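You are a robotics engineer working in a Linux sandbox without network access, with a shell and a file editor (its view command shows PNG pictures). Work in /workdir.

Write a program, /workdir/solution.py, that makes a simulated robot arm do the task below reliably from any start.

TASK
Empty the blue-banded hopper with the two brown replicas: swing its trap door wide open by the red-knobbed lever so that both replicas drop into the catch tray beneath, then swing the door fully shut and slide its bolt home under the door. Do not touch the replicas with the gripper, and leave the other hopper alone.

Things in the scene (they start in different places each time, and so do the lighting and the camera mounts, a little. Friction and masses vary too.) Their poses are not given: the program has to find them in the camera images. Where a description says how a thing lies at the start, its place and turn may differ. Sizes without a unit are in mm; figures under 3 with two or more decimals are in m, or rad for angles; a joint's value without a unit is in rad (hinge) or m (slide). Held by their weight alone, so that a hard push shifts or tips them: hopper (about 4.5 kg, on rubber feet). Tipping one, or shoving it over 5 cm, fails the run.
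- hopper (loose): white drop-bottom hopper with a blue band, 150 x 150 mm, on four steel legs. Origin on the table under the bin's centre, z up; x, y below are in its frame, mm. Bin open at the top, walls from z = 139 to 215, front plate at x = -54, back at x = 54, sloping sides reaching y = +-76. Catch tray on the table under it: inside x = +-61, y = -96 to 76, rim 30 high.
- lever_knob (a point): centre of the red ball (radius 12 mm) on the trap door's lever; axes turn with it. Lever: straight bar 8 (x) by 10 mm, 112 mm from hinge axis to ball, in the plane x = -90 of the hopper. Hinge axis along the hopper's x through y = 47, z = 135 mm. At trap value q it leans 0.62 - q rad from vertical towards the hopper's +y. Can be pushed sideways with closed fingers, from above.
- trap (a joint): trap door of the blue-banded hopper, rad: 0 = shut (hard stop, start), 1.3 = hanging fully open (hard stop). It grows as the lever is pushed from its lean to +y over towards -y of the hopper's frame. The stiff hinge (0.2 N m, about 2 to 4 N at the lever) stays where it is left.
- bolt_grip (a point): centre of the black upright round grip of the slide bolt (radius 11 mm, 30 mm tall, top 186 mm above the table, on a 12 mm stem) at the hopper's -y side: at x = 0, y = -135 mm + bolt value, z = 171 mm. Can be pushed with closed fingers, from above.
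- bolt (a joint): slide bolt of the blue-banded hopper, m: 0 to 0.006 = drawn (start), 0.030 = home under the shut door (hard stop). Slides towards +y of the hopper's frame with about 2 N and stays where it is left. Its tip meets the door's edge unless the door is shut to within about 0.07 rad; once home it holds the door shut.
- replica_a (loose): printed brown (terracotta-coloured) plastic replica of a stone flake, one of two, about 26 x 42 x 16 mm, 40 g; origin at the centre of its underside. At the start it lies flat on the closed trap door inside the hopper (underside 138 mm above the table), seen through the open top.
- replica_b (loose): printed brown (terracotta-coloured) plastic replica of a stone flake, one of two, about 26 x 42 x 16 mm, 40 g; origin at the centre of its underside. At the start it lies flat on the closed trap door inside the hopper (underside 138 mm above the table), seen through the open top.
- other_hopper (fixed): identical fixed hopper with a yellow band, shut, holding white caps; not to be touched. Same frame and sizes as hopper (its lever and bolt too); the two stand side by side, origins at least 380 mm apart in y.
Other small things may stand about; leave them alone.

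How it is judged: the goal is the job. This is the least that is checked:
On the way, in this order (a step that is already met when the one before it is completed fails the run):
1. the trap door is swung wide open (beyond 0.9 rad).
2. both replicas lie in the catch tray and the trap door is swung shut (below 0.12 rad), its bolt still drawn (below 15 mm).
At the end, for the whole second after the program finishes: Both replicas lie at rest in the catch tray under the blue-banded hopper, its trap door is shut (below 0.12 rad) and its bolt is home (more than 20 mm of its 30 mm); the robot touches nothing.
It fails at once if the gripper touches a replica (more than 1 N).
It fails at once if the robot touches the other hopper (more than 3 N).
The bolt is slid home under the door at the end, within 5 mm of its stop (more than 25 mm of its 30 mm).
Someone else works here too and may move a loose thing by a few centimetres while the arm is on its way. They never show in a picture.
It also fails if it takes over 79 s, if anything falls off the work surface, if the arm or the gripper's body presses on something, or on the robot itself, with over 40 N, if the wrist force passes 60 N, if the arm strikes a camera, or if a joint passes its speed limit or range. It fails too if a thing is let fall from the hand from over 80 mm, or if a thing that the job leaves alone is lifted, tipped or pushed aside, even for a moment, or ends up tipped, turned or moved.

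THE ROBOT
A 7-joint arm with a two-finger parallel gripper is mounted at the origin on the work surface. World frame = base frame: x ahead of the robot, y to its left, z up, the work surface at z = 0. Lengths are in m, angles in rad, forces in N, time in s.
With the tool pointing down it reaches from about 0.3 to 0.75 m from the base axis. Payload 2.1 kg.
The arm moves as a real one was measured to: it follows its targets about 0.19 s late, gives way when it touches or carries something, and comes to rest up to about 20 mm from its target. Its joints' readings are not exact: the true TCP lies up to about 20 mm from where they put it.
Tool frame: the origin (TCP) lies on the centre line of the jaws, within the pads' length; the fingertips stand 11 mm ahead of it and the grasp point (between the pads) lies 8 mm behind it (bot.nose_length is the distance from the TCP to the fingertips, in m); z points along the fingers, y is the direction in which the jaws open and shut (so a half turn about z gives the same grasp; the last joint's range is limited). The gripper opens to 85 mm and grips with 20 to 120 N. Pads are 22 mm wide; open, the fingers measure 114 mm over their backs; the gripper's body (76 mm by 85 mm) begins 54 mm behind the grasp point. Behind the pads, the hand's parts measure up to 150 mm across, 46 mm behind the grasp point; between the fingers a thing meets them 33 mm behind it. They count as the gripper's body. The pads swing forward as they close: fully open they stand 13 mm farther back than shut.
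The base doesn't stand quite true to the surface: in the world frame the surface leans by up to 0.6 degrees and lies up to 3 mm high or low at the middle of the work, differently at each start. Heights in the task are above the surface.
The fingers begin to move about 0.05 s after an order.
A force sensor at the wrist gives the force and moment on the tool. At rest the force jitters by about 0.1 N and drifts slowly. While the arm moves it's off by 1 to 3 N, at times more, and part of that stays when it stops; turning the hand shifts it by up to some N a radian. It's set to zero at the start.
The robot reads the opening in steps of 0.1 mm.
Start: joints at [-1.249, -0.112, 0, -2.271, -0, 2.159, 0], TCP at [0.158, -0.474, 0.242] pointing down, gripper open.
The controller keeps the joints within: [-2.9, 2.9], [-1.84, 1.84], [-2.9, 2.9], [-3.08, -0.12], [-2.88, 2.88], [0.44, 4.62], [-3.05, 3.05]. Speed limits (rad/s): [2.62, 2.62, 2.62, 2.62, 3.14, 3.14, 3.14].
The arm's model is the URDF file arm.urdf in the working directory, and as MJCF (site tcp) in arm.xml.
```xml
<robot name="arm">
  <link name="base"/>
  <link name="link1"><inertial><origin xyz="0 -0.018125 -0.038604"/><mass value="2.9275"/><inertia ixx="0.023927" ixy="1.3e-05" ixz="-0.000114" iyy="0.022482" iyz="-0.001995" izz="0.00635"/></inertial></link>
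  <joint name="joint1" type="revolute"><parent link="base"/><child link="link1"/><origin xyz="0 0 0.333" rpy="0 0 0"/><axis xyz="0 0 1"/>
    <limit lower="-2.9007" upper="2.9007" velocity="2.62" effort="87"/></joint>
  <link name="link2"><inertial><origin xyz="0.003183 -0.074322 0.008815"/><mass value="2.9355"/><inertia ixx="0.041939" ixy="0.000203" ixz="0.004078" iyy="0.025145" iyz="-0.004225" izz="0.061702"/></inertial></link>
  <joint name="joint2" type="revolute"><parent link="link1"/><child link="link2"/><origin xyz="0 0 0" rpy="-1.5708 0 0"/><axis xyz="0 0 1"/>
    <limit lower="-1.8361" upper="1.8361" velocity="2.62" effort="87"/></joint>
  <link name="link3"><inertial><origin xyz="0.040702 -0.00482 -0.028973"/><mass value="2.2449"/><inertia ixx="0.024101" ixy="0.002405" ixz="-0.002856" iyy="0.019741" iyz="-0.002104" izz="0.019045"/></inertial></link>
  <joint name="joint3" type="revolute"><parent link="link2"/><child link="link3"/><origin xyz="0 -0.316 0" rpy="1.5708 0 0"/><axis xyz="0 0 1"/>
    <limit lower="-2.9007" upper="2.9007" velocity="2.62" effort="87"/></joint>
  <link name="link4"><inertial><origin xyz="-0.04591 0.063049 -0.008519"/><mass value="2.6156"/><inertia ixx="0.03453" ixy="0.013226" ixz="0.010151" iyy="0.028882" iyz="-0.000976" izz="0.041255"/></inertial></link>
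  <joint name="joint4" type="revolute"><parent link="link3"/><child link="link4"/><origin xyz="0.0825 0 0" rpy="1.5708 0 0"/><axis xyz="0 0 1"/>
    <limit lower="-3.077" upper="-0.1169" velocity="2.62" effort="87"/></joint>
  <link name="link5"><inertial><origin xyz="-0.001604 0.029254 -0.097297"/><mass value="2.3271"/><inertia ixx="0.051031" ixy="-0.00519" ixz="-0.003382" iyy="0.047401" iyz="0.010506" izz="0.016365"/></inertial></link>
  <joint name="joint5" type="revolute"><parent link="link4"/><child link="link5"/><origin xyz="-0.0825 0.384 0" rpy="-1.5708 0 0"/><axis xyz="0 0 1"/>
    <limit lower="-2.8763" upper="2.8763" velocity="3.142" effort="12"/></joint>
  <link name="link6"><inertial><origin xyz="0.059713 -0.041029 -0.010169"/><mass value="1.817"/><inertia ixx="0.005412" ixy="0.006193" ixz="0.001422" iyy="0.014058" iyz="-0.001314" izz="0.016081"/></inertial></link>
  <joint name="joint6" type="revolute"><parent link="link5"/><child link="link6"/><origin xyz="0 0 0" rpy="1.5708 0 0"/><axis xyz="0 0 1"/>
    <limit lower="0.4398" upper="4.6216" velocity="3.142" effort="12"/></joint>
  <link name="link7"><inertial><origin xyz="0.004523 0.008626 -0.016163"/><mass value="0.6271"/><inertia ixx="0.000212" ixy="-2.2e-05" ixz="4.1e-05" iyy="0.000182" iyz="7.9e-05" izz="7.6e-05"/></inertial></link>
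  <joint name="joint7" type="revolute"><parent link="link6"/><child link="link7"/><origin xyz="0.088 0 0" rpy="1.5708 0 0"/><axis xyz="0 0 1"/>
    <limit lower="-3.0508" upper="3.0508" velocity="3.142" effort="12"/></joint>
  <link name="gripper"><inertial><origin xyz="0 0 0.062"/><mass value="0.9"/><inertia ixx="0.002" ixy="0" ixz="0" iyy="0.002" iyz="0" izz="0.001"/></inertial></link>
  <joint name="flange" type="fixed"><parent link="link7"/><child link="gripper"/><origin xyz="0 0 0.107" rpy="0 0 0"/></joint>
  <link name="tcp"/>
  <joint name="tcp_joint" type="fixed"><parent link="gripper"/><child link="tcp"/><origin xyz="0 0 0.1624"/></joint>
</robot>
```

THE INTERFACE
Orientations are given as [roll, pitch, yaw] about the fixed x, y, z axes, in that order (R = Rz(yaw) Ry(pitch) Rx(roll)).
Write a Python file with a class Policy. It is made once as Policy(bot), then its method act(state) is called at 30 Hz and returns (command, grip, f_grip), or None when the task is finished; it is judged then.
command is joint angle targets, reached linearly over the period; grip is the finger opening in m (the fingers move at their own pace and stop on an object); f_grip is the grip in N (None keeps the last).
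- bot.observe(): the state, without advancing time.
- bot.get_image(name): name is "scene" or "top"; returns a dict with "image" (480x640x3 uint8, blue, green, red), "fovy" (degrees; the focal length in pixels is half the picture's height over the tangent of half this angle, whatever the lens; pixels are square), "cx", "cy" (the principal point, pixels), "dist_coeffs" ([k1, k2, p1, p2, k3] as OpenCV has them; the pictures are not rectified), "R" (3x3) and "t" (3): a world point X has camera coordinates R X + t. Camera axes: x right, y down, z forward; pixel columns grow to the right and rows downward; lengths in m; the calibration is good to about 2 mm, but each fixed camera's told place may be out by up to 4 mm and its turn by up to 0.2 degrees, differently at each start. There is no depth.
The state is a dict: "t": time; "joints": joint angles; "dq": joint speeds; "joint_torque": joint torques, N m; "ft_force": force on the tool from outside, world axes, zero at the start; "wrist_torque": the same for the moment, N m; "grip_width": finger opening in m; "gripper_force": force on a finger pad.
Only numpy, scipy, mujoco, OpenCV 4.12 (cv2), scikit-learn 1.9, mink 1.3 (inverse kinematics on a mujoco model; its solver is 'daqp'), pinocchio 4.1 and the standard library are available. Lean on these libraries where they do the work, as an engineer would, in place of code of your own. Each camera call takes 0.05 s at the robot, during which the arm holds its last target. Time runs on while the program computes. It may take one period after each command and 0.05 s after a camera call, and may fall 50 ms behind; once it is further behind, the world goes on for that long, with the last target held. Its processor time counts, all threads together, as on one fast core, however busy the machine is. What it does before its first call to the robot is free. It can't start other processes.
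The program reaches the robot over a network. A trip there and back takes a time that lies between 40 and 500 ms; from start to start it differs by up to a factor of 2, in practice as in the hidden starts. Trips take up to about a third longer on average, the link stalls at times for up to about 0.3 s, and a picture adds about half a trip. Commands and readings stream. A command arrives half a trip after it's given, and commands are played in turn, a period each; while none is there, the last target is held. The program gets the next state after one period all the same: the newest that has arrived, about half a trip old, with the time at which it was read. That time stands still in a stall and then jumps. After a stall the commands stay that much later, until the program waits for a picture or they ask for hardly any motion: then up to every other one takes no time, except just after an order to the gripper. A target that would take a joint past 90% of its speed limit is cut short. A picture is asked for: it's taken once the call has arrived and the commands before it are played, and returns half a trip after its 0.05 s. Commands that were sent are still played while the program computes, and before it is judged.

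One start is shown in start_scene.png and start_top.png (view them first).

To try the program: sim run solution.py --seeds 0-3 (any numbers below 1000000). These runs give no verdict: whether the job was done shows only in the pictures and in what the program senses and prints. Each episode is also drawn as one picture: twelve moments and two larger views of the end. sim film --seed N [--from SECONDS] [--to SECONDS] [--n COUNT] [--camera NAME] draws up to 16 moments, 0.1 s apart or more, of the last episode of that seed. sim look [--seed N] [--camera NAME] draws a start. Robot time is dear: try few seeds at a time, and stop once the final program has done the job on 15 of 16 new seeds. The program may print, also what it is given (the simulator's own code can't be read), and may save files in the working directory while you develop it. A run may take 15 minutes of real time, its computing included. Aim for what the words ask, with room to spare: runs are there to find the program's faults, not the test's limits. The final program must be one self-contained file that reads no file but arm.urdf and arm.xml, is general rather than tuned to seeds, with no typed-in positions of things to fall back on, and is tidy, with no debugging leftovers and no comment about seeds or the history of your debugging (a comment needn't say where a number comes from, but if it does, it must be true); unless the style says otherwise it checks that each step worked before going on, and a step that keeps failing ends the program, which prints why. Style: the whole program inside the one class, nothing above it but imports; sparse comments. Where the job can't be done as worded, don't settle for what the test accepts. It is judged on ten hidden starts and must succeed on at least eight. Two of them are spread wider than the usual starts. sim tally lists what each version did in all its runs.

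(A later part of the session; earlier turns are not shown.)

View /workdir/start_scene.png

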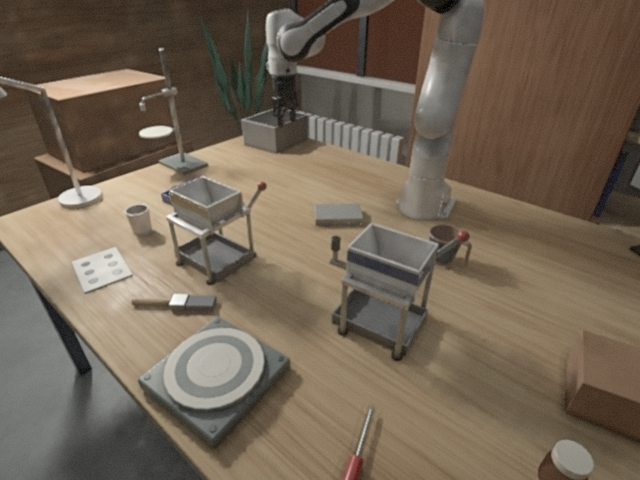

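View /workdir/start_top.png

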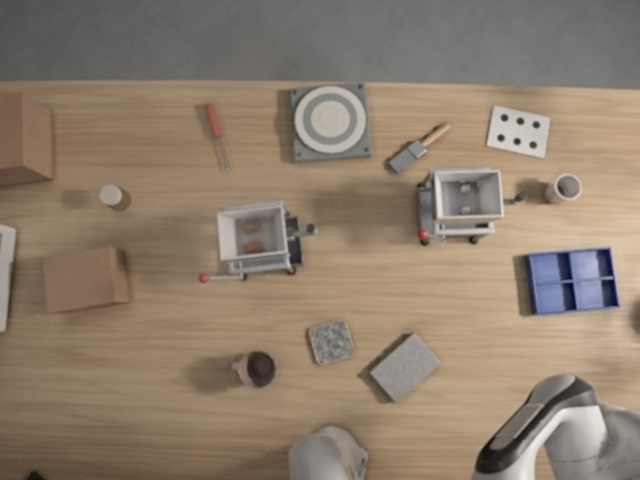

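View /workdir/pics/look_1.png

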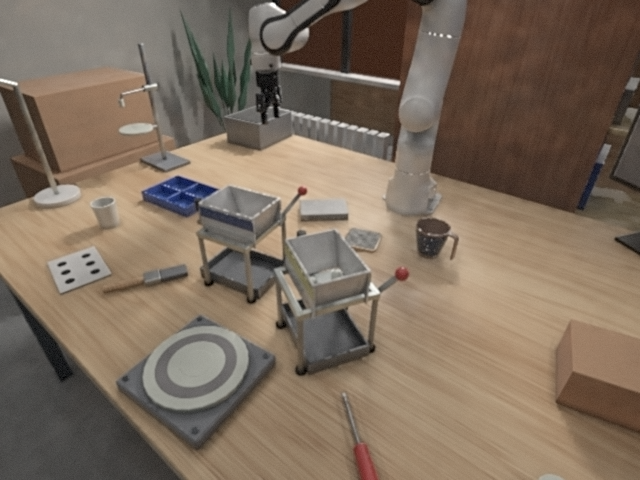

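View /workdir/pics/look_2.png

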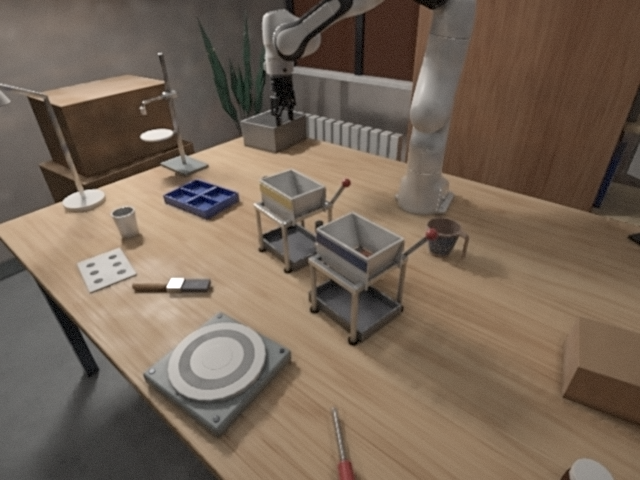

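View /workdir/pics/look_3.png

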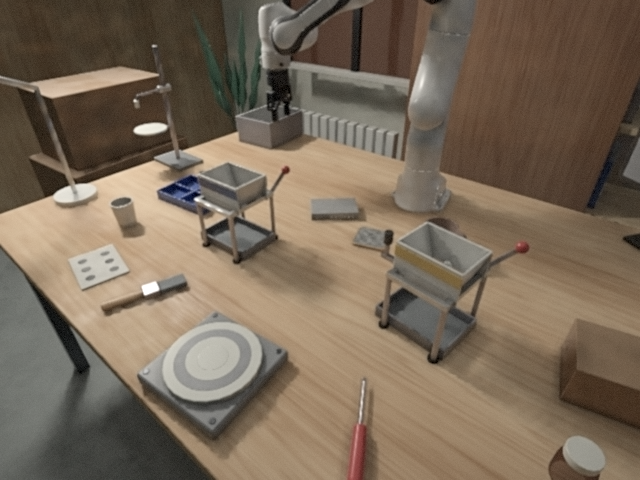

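```bash
mkdir -p /workdir/dev /workdir/data; cd /workdir; cat > dev/cap.py <<'E'
import pickle, os, time, numpy as np
class Policy:
    def __init__(s,bot): s.bot=bot
    def act(s,st):
        d={n:s.bot.get_image(n) for n in ('scene','top')}
        d['t']=s.bot.observe()['t']; d['st']=st
        k=len([f for f in os.listdir('data') if f.startswith('cap')])
        name='data/cap_%d.pkl'%(int(d['top']['image'].sum())%100000)
        pickle.dump(d,open(name,'wb'))
        print(name,d['t'],s.bot.nose_length,[a for a in dir(s.bot) if a[0]!='_'])
        for n in ('scene','top'):
            c=d[n]; R=np.array(c['R']); print(n,np.round(-R.T@np.array(c['t']),3),np.round(R[2],3),c['fovy'],c['cx'],c['cy'],np.round(c['dist_coeffs'],3))
        return None
E
time sim run dev/cap.py --seeds 0-7; ls data pics
```

```text
seed 0: ran (1.83 s)
  peaks (forces smoothed over 0.04 s; joint_speed as a share of its limit): {'wrist_N': 0.05, 'joint_speed': 0.0}
  printed:
    data/cap_42683.pkl 0.45 0.011 ['MotionError', 'get_image', 'nose_length', 'observe']
    scene [1.107 0.509 0.674] [-0.631 -0.529 -0.567] 62.600018709412105 316.9533646788949 237.11645174908773 [-0.024  0.     0.     0.     0.   ]
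    top [ 0.338 -0.005  1.277] [ 0.167  0.003 -0.986] 51.52554847393462 323.0463099911893 238.10502343066804 [-0.06  0.    0.    0.    0.  ]
seed 1: ran (1.78 s)
  peaks (forces smoothed over 0.04 s; joint_speed as a share of its limit): {'wrist_N': 0.04, 'joint_speed': 0.0}
  printed:
    data/cap_772.pkl 0.3917 0.011 ['MotionError', 'get_image', 'nose_length', 'observe']
    scene [1.114 0.491 0.627] [-0.661 -0.517 -0.543] 62.600018709412105 316.9533646788949 237.11645174908773 [-0.024  0.     0.     0.     0.   ]
    top [0.333 0.012 1.298] [ 0.167 -0.001 -0.986] 51.52554847393462 323.0463099911893 238.10502343066804 [-0.06  0.    0.    0.    0.  ]
seed 2: ran (1.96 s)
  peaks (forces smoothed over 0.04 s; joint_speed as a share of its limit): {'wrist_N': 0.06, 'joint_speed': 0.0}
  printed:
    data/cap_18321.pkl 0.5667 0.011 ['MotionError', 'get_image', 'nose_length', 'observe']
    scene [1.126 0.512 0.66 ] [-0.629 -0.544 -0.555] 62.600018709412105 316.9533646788949 237.11645174908773 [-0.024  0.     0.     0.     0.   ]
    top [0.33  0.02  1.299] [ 0.172 -0.018 -0.985] 51.52554847393462 323.0463099911893 238.10502343066804 [-0.06  0.    0.    0.    0.  ]
seed 3: ran (1.72 s)
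  peaks (forces smoothed over 0.04 s; joint_speed as a share of its limit): {'wrist_N': 0.05, 'joint_speed': 0.0}
  printed:
    data/cap_57762.pkl 0.3583 0.011 ['MotionError', 'get_image', 'nose_length', 'observe']
    scene [1.119 0.499 0.662] [-0.631 -0.532 -0.565] 62.600018709412105 316.9533646788949 237.11645174908773 [-0.024  0.     0.     0.     0.   ]
    top [0.333 0.009 1.297] [ 0.15   0.014 -0.989] 51.52554847393462 323.0463099911893 238.10502343066804 [-0.06  0.    0.    0.    0.  ]
seed 4: ran (1.69 s)
  peaks (forces smoothed over 0.04 s; joint_speed as a share of its limit): {'wrist_N': 0.05, 'joint_speed': 0.0}
  printed:
    data/cap_24085.pkl 0.35 0.011 ['MotionError', 'get_image', 'nose_length', 'observe']
    scene [1.127 0.528 0.654] [-0.659 -0.53  -0.534] 62.600018709412105 316.9533646788949 237.11645174908773 [-0.024  0.     0.     0.     0.   ]
    top [3.310e-01 1.000e-03 1.305e+00] [ 0.171  0.014 -0.985] 51.52554847393462 323.0463099911893 238.10502343066804 [-0.06  0.    0.    0.    0.  ]
seed 5: ran (2.13 s)
  peaks (forces smoothed over 0.04 s; joint_speed as a share of its limit): {'wrist_N': 0.04, 'joint_speed': 0.0}
  printed:
    data/cap_619.pkl 0.7333 0.011 ['MotionError', 'get_image', 'nose_length', 'observe']
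    scene [1.113 0.493 0.658] [-0.633 -0.539 -0.556] 62.600018709412105 316.9533646788949 237.11645174908773 [-0.024  0.     0.     0.     0.   ]
    top [0.332 0.013 1.287] [ 0.162 -0.01  -0.987] 51.52554847393462 323.0463099911893 238.10502343066804 [-0.06  0.    0.    0.    0.  ]
seed 6: ran (1.87 s)
  peaks (forces smoothed over 0.04 s; joint_speed as a share of its limit): {'wrist_N': 0.05, 'joint_speed': 0.0}
  printed:
    data/cap_67159.pkl 0.5 0.011 ['MotionError', 'get_image', 'nose_length', 'observe']
    scene [1.113 0.504 0.66 ] [-0.644 -0.523 -0.558] 62.600018709412105 316.9533646788949 237.11645174908773 [-0.024  0.     0.     0.     0.   ]
    top [ 0.369 -0.005  1.293] [ 0.143  0.001 -0.99 ] 51.52554847393462 323.0463099911893 238.10502343066804 [-0.06  0.    0.    0.    0.  ]
seed 7: ran (1.77 s)
  peaks (forces smoothed over 0.04 s; joint_speed as a share of its limit): {'wrist_N': 0.05, 'joint_speed': 0.0}
  printed:
    data/cap_98263.pkl 0.4167 0.011 ['MotionError', 'get_image', 'nose_length', 'observe']
    scene [1.099 0.488 0.638] [-0.634 -0.544 -0.549] 62.600018709412105 316.9533646788949 237.11645174908773 [-0.024  0.     0.     0.     0.   ]
    top [ 0.314 -0.007  1.281] [ 0.182  0.025 -0.983] 51.52554847393462 323.0463099911893 238.10502343066804 [-0.06  0.    0.    0.    0.  ]
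8 run
data:
cap_18321.pkl
cap_24085.pkl
cap_42683.pkl
cap_57762.pkl
cap_619.pkl
cap_67159.pkl
cap_772.pkl
cap_98263.pkl

pics:
look_1.png
look_2.png
look_3.png

real	0m8.920s
user	0m0.021s
sys	0m0.008s
```

```bash
cd /workdir/data; i=0; for f in 42683 772 18321 57762 24085 619 67159 98263; do mv cap_$f.pkl s$i.pkl; i=$((i+1)); done; cd ..; python -c "
import cv2,pickle,numpy as np
T=[];S=[]
for i in range(8):
    d=pickle.load(open(f'data/s{i}.pkl','rb'))
    T.append(cv2.resize(d['top']['image'][110:350,130:570],None,fx=2,fy=2,interpolation=cv2.INTER_CUBIC))
    S.append(cv2.resize(d['scene']['image'][140:380,120:560],None,fx=2,fy=2,interpolation=cv2.INTER_CUBIC))
cv2.imwrite('/tmp/a.png',np.vstack([np.hstack([T[i],S[i]]) for i in range(4)]))
cv2.imwrite('/tmp/b.png',np.vstack([np.hstack([T[i],S[i]]) for i in range(4,8)]))
"
```

View /tmp/a.png

View /tmp/b.png

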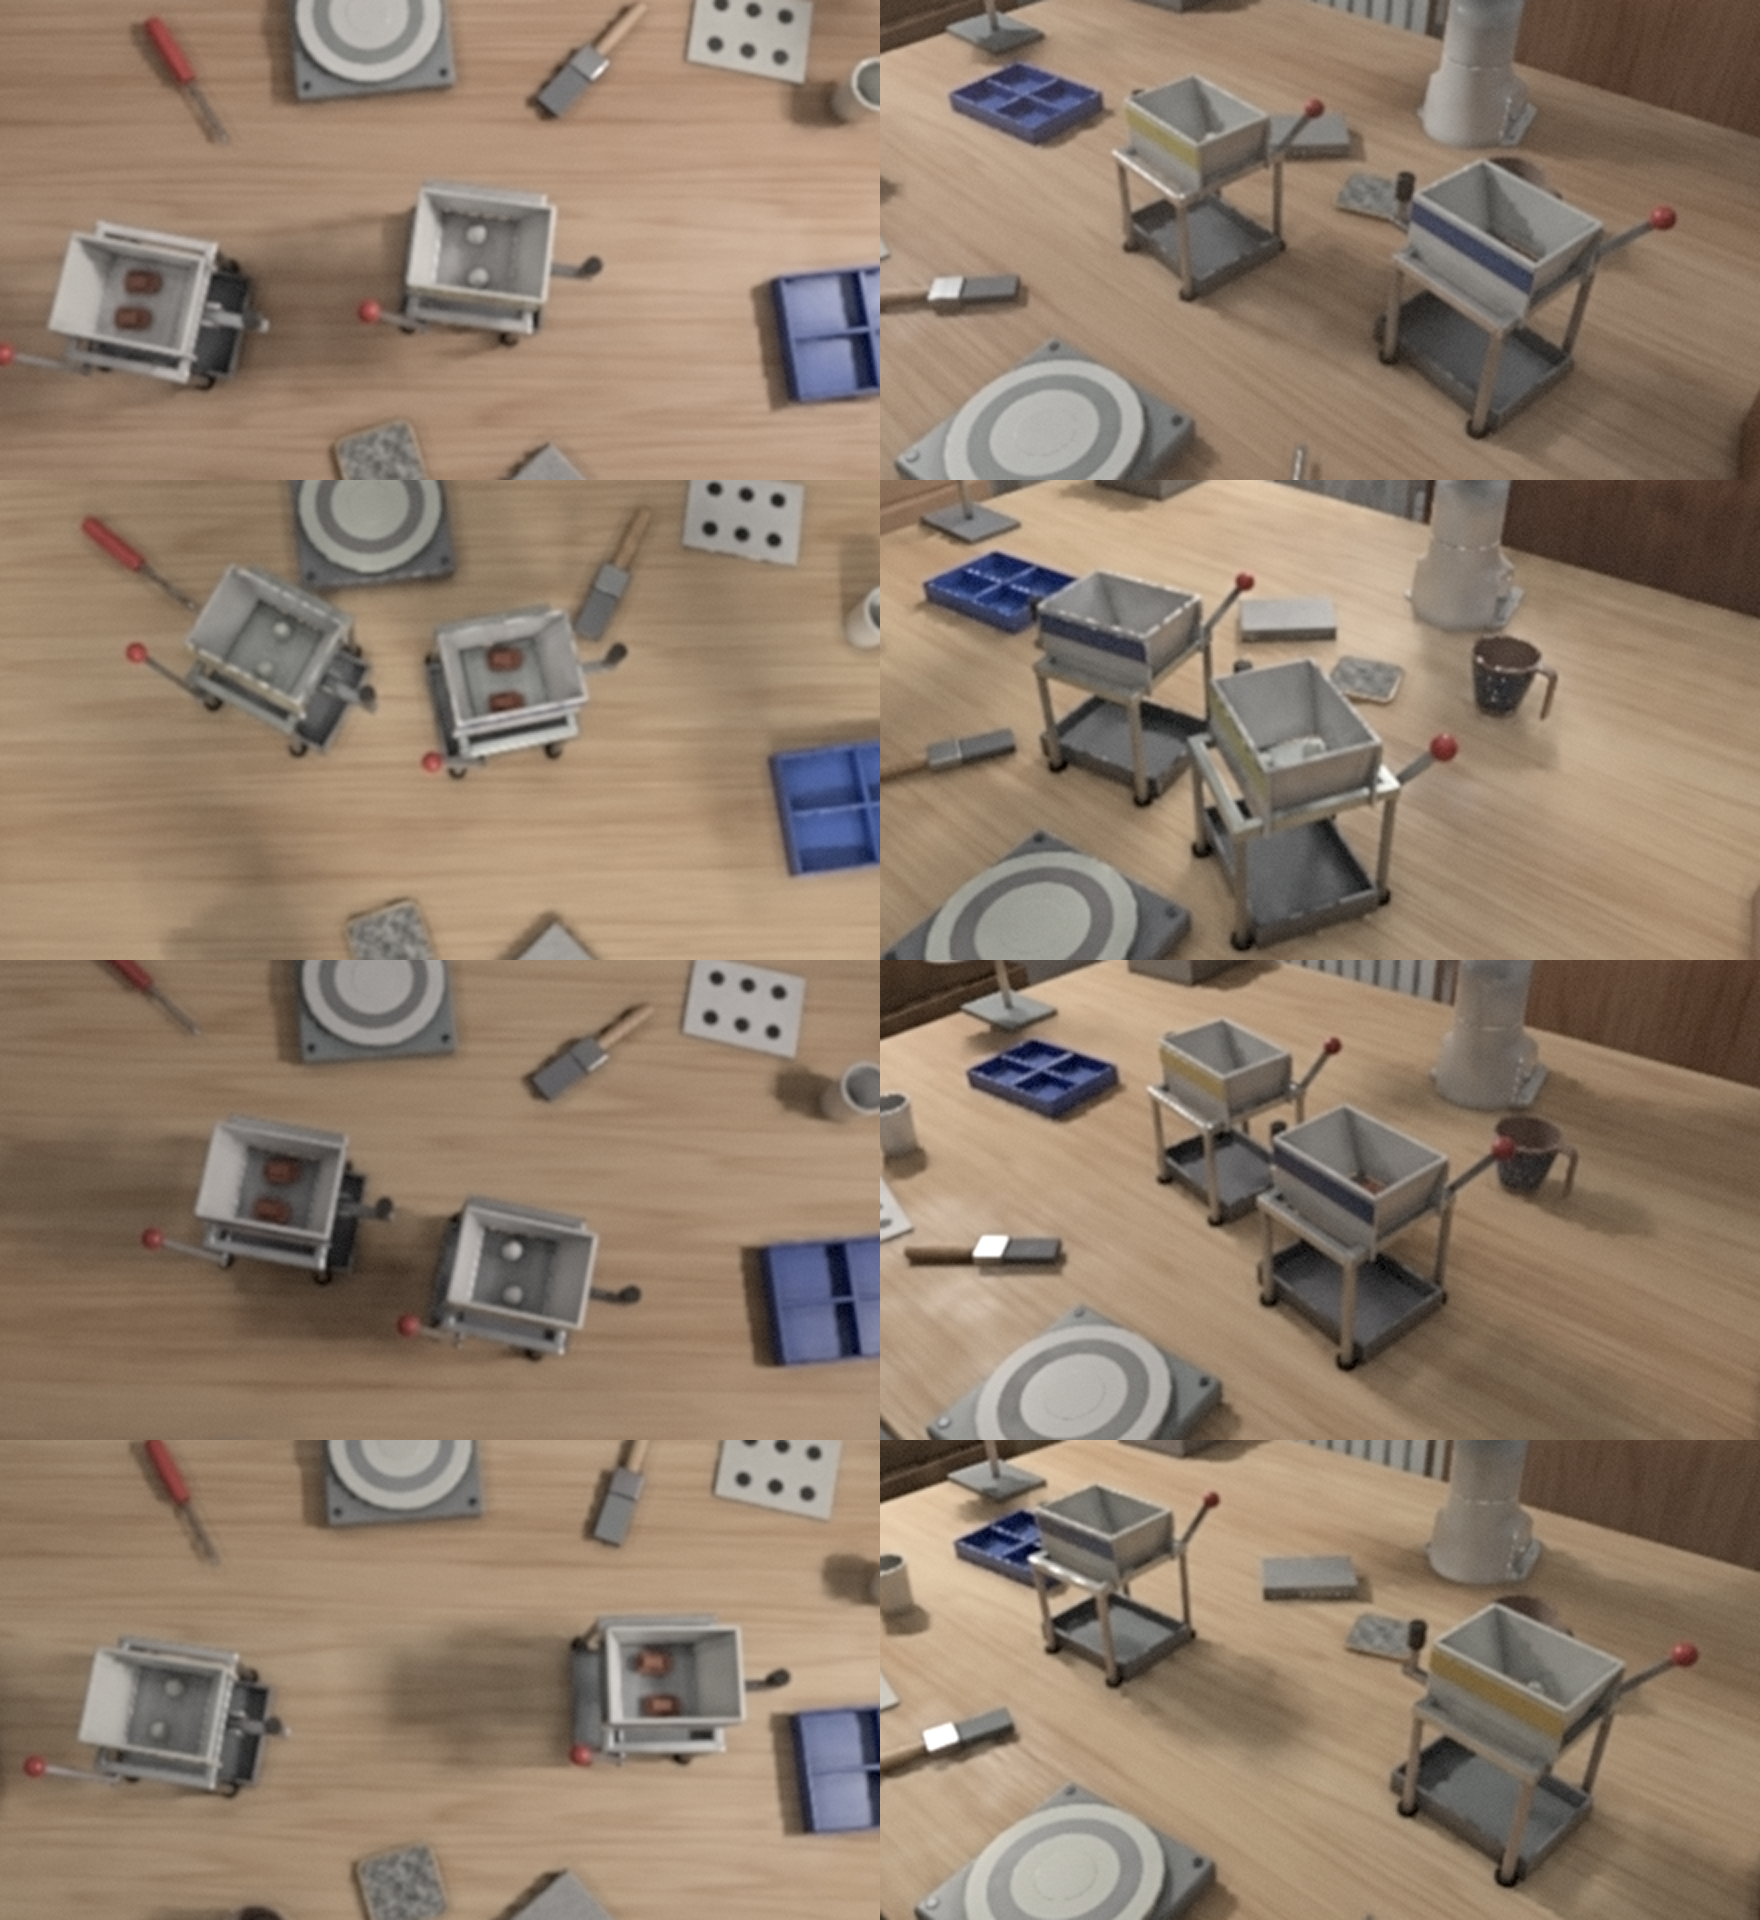

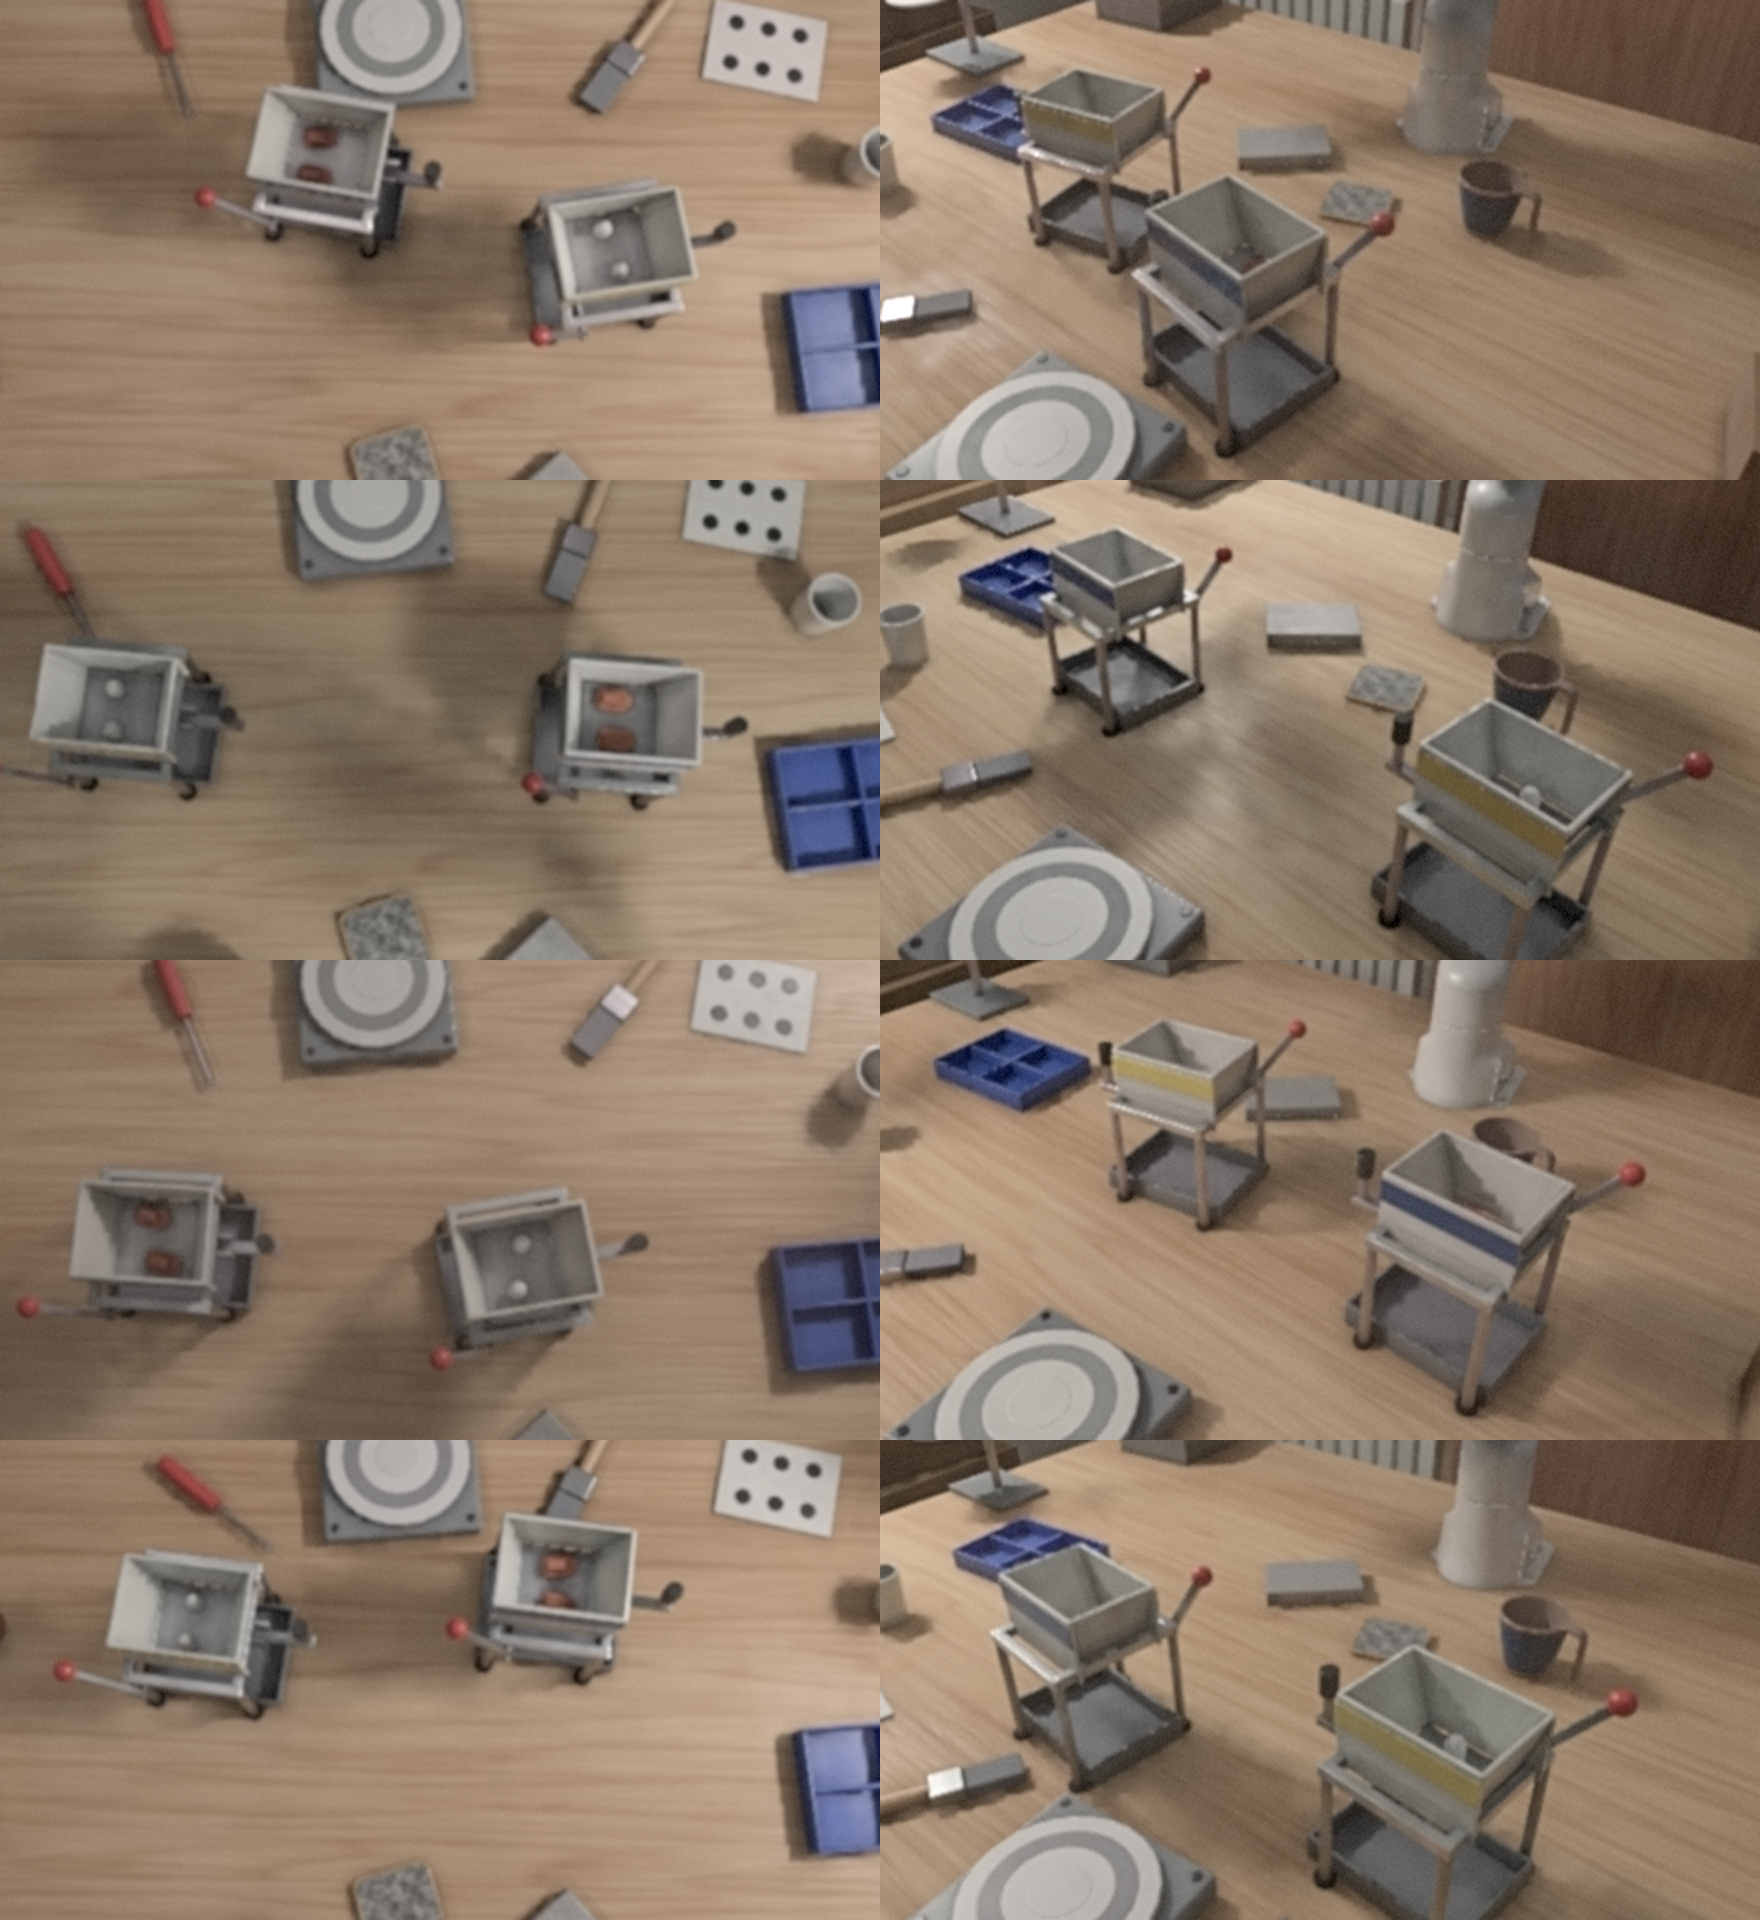

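```bash
cd /workdir; cat > dev/v.py <<'E'
import cv2,pickle,numpy as np
def K(c):
    f=240/np.tan(np.radians(c['fovy'])/2); return np.array([[f,0,c['cx']],[0,f,c['cy']],[0,0,1]])
def proj(c,P):
    P=np.asarray(P,float); X=P@np.array(c['R']).T+c['t']; u=X[...,:2]/X[...,2:]; r=(u*u).sum(-1,keepdims=True)
    k=c['dist_coeffs']; u=u*(1+k[0]*r+k[1]*r*r); k=K(c); return u*k[0,0]+k[:2,2]
def ray(c,p):
    u=cv2.undistortPoints(np.array(p,float).reshape(1,1,2),K(c),np.array(c['dist_coeffs'])).ravel()
    R=np.array(c['R']); d=R.T@[*u,1]; return -R.T@c['t'],d/np.linalg.norm(d)
def atz(c,p,z):
    o,d=ray(c,p); return o+d*(z-o[2])/d[2]
def red(im):
    f=cv2.GaussianBlur(im.astype(np.float32),(0,0),0.8)+8
    b,g,r=cv2.split(f)
    return np.log(r/g)-np.maximum(np.log(g/b),0)*1.0
def blobs(c):
    r=red(c['image']); n,l,st,ce=cv2.connectedComponentsWithStats((r>0.3).astype(np.uint8))
    return [(ce[i],st[i,4],r[l==i].max()) for i in range(1,n) if 15<st[i,4]<400]
if __name__=='__main__':
  out=[]
  for i in range(8):
    d=pickle.load(open(f'data/s{i}.pkl','rb'))
    for a in blobs(d['top']):
        for b in blobs(d['scene']):
            p=atz(d['top'],a[0],.226);q=atz(d['scene'],b[0],.226)
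            if np.linalg.norm(p-q)<.03:
                o1,d1=ray(d['top'],a[0]);o2,d2=ray(d['scene'],b[0])
                s=np.linalg.lstsq(np.c_[d1,-d2],o2-o1,rcond=None)[0]
                print(i,np.round(p,4),np.round((q-p)*1e3,1),np.round(o1+s[0]*d1,4),round(1e3*np.linalg.norm(o1+s[0]*d1-o2-s[1]*d2),1),a[1],b[1],round(a[2],2),round(b[2],2))
    out.append(np.hstack([np.clip(red(d[n]['image'])*300+60,0,255).astype(np.uint8) for n in('top','scene')]))
  cv2.imwrite('/tmp/a.png',np.vstack(out[:3]))
E
python dev/v.py
```

View /tmp/a.png

```text
0 [0.4572 0.0169 0.226 ] [-17.4  -8.9   0. ] [0.4561 0.0167 0.2359] 2.8 95 32 0.62 0.46
0 [0.4132 0.4073 0.226 ] [-23.8  -7.    0. ] [0.4123 0.4021 0.2393] 1.8 94 94 0.6 0.63
1 [0.6157 0.288  0.226 ] [ 9.3 -2.9  0. ] [0.6167 0.2889 0.2225] 6.8 63 112 0.59 0.72
1 [ 0.4869 -0.0384  0.226 ] [ 8.3 -1.   0. ] [ 0.4874 -0.0386  0.2225] 5.8 59 35 0.55 0.61
2 [0.4882 0.2551 0.226 ] [-5.1  2.8  0. ] [0.488  0.2549 0.2273] 4.7 69 96 0.58 0.62
2 [ 0.3994 -0.0238  0.226 ] [4.  9.9 0. ] [ 0.3996 -0.024   0.2222] 6.0 80 22 0.58 0.49
3 [0.4107 0.4059 0.226 ] [4.3 3.6 0. ] [0.411  0.4071 0.2225] 1.9 71 94 0.59 0.67
4 [0.5836 0.2197 0.226 ] [-6.  -2.4  0. ] [0.5828 0.219  0.2295] 1.0 78 60 0.57 0.48
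5 [0.479  0.4352 0.226 ] [-6.2 -2.2  0. ] [0.4784 0.4336 0.2299] 0.1 70 118 0.57 0.76
5 [ 0.4533 -0.1549  0.226 ] [6.3 0.2 0. ] [ 0.4536 -0.1554  0.2229] 3.7 75 19 0.57 0.53
6 [0.4205 0.3825 0.226 ] [-2.8 -2.2  0. ] [0.4204 0.3817 0.2282] 1.0 77 101 0.59 0.64
6 [ 0.3719 -0.0628  0.226 ] [-2.4 -2.5  0. ] [ 0.3718 -0.0628  0.2276] 0.6 74 28 0.53 0.46
7 [ 0.5878 -0.0552  0.226 ] [-4.7  0.1  0. ] [ 0.5871 -0.0551  0.2283] 3.0 84 32 0.61 0.49
7 [0.5299 0.3747 0.226 ] [-8.7 -1.6  0. ] [0.5289 0.373  0.2307] 1.7 77 140 0.6 0.68
```

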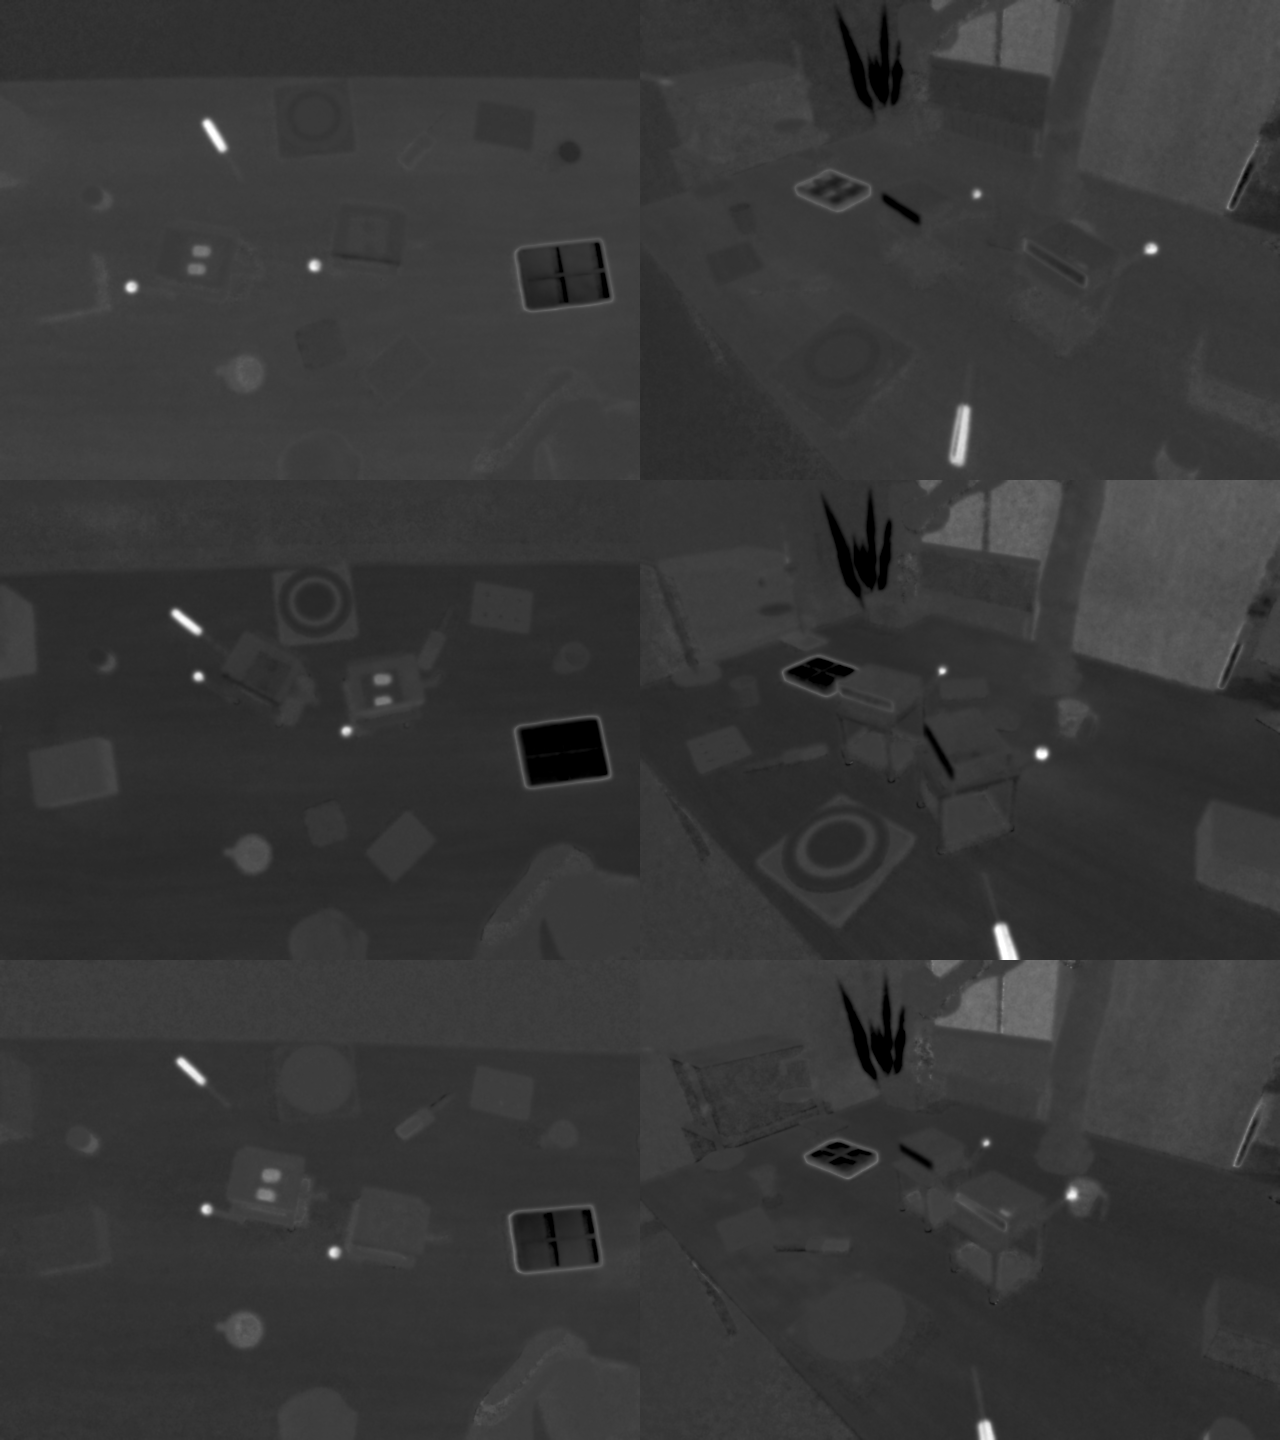

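```bash
cd /workdir; cat > dev/fit.py <<'E'
import sys; sys.path.insert(0,'dev')
from v import *
from scipy.optimize import minimize
from scipy.ndimage import map_coordinates
def W(p,L):
    c,s=np.cos(p[2]),np.sin(p[2]); return L@np.array([[c,s,0],[-s,c,0],[0,0,1]])+[p[0],p[1],0]
def rim(a=.054,b=.076,z=.215,n=14):
    t=np.linspace(-.85,.85,n); o=np.ones(n)
    P=np.concatenate([np.c_[a*o,b*t,z*o],np.c_[-a*o,b*t,z*o],np.c_[a*t,b*o,z*o],np.c_[a*t,-b*o,z*o]])
    T=np.repeat([[0,1,0],[0,1,0],[1,0,0],[1,0,0]],n,0)
    return P,T
def score(c,g,p,P,T):
    u=proj(c,W(p,P)); v=proj(c,W(p,P+.001*T))-u; v/=np.linalg.norm(v,axis=1,keepdims=True); n=v[:,::-1]*[1,-1]*2.2
    I=[map_coordinates(g,(u+k*n).T[::-1],order=1,mode='nearest') for k in(-1,0,1)]
    return np.mean(np.tanh((I[1]-I[0])/.3)+np.tanh((I[1]-I[2])/.3))/2
ball=np.array([-.09,.112,.226])
if __name__=='__main__':
 tiles=[]
 for i in range(8):
  d=pickle.load(open(f'data/s{i}.pkl','rb'))
  G={n:np.log(cv2.GaussianBlur(d[n]['image'][...,0].astype(np.float32),(0,0),.7)+10) for n in('top','scene')}
  for a in blobs(d['top']):
    pa=atz(d['top'],a[0],.226)
    P,T=rim()
    def pose(y): return np.r_[(pa-W([0,0,y],ball))[:2],y]
    ys=np.arange(-np.pi,np.pi,.02); sc=[score(d['top'],G['top'],pose(y),P,T) for y in ys]
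    p0=pose(ys[np.argmax(sc)])
    s2=max(s for s,y in zip(sc,ys) if abs(y-p0[2])>.2)
    if max(sc)<.15: print('   rej',np.round(pa,3),round(max(sc),2));continue
    S=np.array([.001,.001,.01,.001,.001])
    r=minimize(lambda x:-score(d['top'],G['top'],p0+(x*S)[:3],*rim(.054+x[3]*.001,.076+x[4]*.001)),np.zeros(5),method='Nelder-Mead',options=dict(initial_simplex=np.vstack([np.zeros(5),np.eye(5)*2])))
    p=p0+(r.x*S)[:3]
    best=max(((score(d['scene'],G['scene'],p+[dx,dy,0],P,T),dx,dy) for dx in np.arange(-.03,.03,.002) for dy in np.arange(-.02,.02,.002)))
    p1=p+[best[1],best[2],0]
    r2=minimize(lambda x:-score(d['scene'],G['scene'],p1+(x*S)[:3],*rim(.054+x[3]*.001,.076+x[4]*.001)),np.zeros(5),method='Nelder-Mead',options=dict(initial_simplex=np.vstack([np.zeros(5),np.eye(5)*2])))
    p2=p1+(r2.x*S)[:3]
    print(i,np.round(p,3),'sc %.2f %.2f %.2f'%(max(sc),s2,-r.fun),np.round(r.x[3:],1),'ballerr',np.round((pa-W(p,ball))[:2]*1e3,1),'scene',np.round((p2-p)*1e3,1),round(-r2.fun,2),np.round(r2.x[3:],1))
E
python dev/fit.py
```

```text
   rej [0.751 0.239 0.226] 0.04
0 [ 0.535 -0.108 -0.143] sc 0.25 0.06 0.40 [ 2.3 -4. ] ballerr [-4.3  1. ] scene [-16.8  -7.8  11.8] 0.42 [-1.2 -4.3]
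0 [ 0.48   0.278 -0.196] sc 0.20 0.05 0.45 [-2.2 -3.7] ballerr [-0.1  2.3] scene [-17.8  -7.5   2.9] 0.53 [-0.8 -1.8]
   rej [0.744 0.319 0.226] 0.06
1 [ 0.638  0.147 -0.524] sc 0.17 0.03 0.37 [-2.5 -3.6] ballerr [-0.  -0.5] scene [ 9.  -2.5  8.7] 0.48 [-2.5 -3.6]
1 [ 0.593 -0.132  0.184] sc 0.18 0.05 0.41 [-2.7 -3.9] ballerr [ 2.6 -0.5] scene [ 9.7  0.7 11.1] 0.49 [-0.6 -4.7]
   rej [0.809 0.31  0.226] 0.04
2 [ 0.56   0.138 -0.171] sc 0.25 0.05 0.43 [-2.   4.7] ballerr [-2.6 -8.2] scene [-3.7 -4.6 17. ] 0.58 [-2.3 -4.3]
2 [ 0.465 -0.152 -0.194] sc 0.23 0.06 0.57 [-2.3 -4.4] ballerr [0.6 1. ] scene [ 3.8 10.2  9.6] 0.47 [-2.5 -4.9]
   rej [0.751 0.28  0.226] 0.05
3 [ 0.53  -0.296  0.033] sc 0.21 0.04 0.55 [-2.3 -4.4] ballerr [1.3 0.9] scene [  4.1   6.2 -10.7] 0.55 [-2.  -1.8]
3 [ 0.485  0.282 -0.138] sc 0.16 0.05 0.44 [-2.2 -4.5] ballerr [-0.2  1. ] scene [ 5.   4.8 -1.8] 0.58 [-3.8 -3.6]
   rej [0.795 0.286 0.226] 0.07
4 [ 0.653  0.092 -0.173] sc 0.33 0.05 0.56 [-1.2 -4.8] ballerr [-0.2  1.7] scene [-4.  -1.3 10.7] 0.59 [-0.9 -2.1]
   rej [ 0.435 -0.152  0.226] 0.15
   rej [0.709 0.378 0.226] 0.08
5 [ 0.555  0.312 -0.113] sc 0.21 0.05 0.50 [-2.4 -4.1] ballerr [1.1 1.3] scene [-1.1 -1.6 17.8] 0.68 [-1.7 -2.6]
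5 [ 0.532 -0.274 -0.091] sc 0.19 0.04 0.53 [-2.6 -4.5] ballerr [ 0.7 -1. ] scene [ 6.2 -1.3 13.8] 0.59 [-1.1 -2.9]
   rej [0.785 0.243 0.226] 0.06
6 [ 0.506  0.271 -0.056] sc 0.18 0.04 0.35 [-2.3  3.3] ballerr [-1.5 -5.3] scene [ 1. -8. 10.] 0.47 [-0.5 -2.7]
6 [ 0.481 -0.158  0.183] sc 0.23 0.04 0.53 [-1.9 -3.9] ballerr [0.1 0.9] scene [ 2.6 -3.5 -2.3] 0.41 [-1.4 -3.5]
   rej [0.75  0.251 0.226] 0.07
7 [ 0.664 -0.177 -0.111] sc 0.26 0.05 0.62 [-1.8 -4.2] ballerr [0.9 0.2] scene [-1.4  1.3  8.7] 0.62 [-1.9 -5.2]
7 [ 0.609  0.251 -0.106] sc 0.24 0.04 0.41 [-1.  -3.8] ballerr [-1.   2.4] scene [-6.2 -0.  -1.1] 0.59 [-1.6 -2.7]
```

```bash
cd /workdir; sed -i 's/a=.054,b=.076/a=.052,b=.072/; s/\.054+x\[3\]\*\.001,\.076+x\[4\]\*\.001/.052,.072/g' dev/fit.py; python dev/fit.py | grep -v rej
cat > dev/arm0.py <<'E'
import mujoco,numpy as np
from scipy.spatial.transform import Rotation as Ro
m=mujoco.MjModel.from_xml_path('arm.xml');d=mujoco.MjData(m)
d.qpos[:]=[-1.249,-0.112,0,-2.271,0,2.159,0];mujoco.mj_forward(m,d);print(d.site_xpos,d.site_xmat.reshape(3,3).round(2))
E
python dev/arm0.py
```

```text
0 [ 0.53  -0.107 -0.143] sc 0.48 0.06 0.48 [-0.   1.7] ballerr [-0.   0.5] scene [-12.5  -8.5  12.6] 0.42 [-0.5  1.7]
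0 [ 0.48   0.278 -0.198] sc 0.37 0.04 0.44 [-0.4  1.8] ballerr [-0.4  2.2] scene [-17.7  -7.2   8.4] 0.43 [-1.6  1.2]
1 [ 0.638  0.146 -0.519] sc 0.36 0.04 0.37 [-0.2  1.7] ballerr [ 0.5 -0.3] scene [ 8.8 -2.4 -1.4] 0.47 [-0.3  1. ]
1 [ 0.594 -0.132  0.181] sc 0.33 0.05 0.40 [0.  1.7] ballerr [ 2.1 -0.8] scene [ 9.2  0.5 15.4] 0.48 [-2.   2.3]
2 [ 0.559  0.129 -0.167] sc 0.50 0.05 0.54 [0.9 2.1] ballerr [-0.5  0.9] scene [-2.   4.1 13.5] 0.57 [-0.8  0.7]
2 [ 0.466 -0.152 -0.191] sc 0.56 0.05 0.57 [-0.8  1.3] ballerr [0.9 1.1] scene [3.4 9.7 4.9] 0.47 [0.  1.2]
3 [ 0.53  -0.296  0.031] sc 0.53 0.04 0.55 [-0.8  0.7] ballerr [1.1 0.6] scene [ 4.2  7.4 -0.9] 0.54 [-0.1  1.5]
3 [ 0.485  0.282 -0.138] sc 0.42 0.07 0.44 [0.1 0.9] ballerr [-0.2  0.8] scene [4.3 4.6 1. ] 0.54 [-1.5  1.3]
4 [ 0.653  0.093 -0.175] sc 0.51 0.04 0.54 [ 0.7 -1.3] ballerr [-0.5  1.1] scene [-3.3 -1.1 16.6] 0.53 [-2.4  0.8]
4 [ 0.54  -0.248  0.171] sc 0.42 0.03 0.48 [-1.   1.9] ballerr [2.8 1.2] scene [-2.9 -6.2  1.3] 0.49 [-0.2  1.5]
5 [ 0.555  0.312 -0.113] sc 0.49 0.04 0.50 [-0.5  1.3] ballerr [1.  1.3] scene [-1.2 -1.1 15.4] 0.62 [-0.5  1. ]
5 [ 0.532 -0.273 -0.092] sc 0.46 0.04 0.52 [0.3 1.5] ballerr [ 0.4 -1.2] scene [ 6.1 -1.  14.8] 0.58 [-1.3  1.5]
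6 [ 0.505  0.264 -0.053] sc 0.33 0.05 0.45 [ 0.3 -0.9] ballerr [-0.7  2.3] scene [ 1.7 -0.6  4.2] 0.43 [0.  1.3]
6 [ 0.481 -0.158  0.182] sc 0.52 0.06 0.53 [-0.3  1. ] ballerr [0.  0.8] scene [ 2.8 -3.5 -3.3] 0.41 [-0.7  1.2]
7 [ 0.664 -0.177 -0.11 ] sc 0.60 0.08 0.62 [-0.9  0.7] ballerr [1.  0.2] scene [-1.5  0.7  5.1] 0.61 [-0.9  0.9]
7 [ 0.608  0.251 -0.111] sc 0.32 0.04 0.40 [-1.1  2.4] ballerr [-1.1  2. ] scene [-5.5  0.3  8.5] 0.53 [-1.   0.9]
[[ 0.15810974 -0.47424404  0.24240665]] [[ 0.32 -0.95  0.  ]
 [-0.95 -0.32  0.  ]
 [-0.   -0.   -1.  ]]
```

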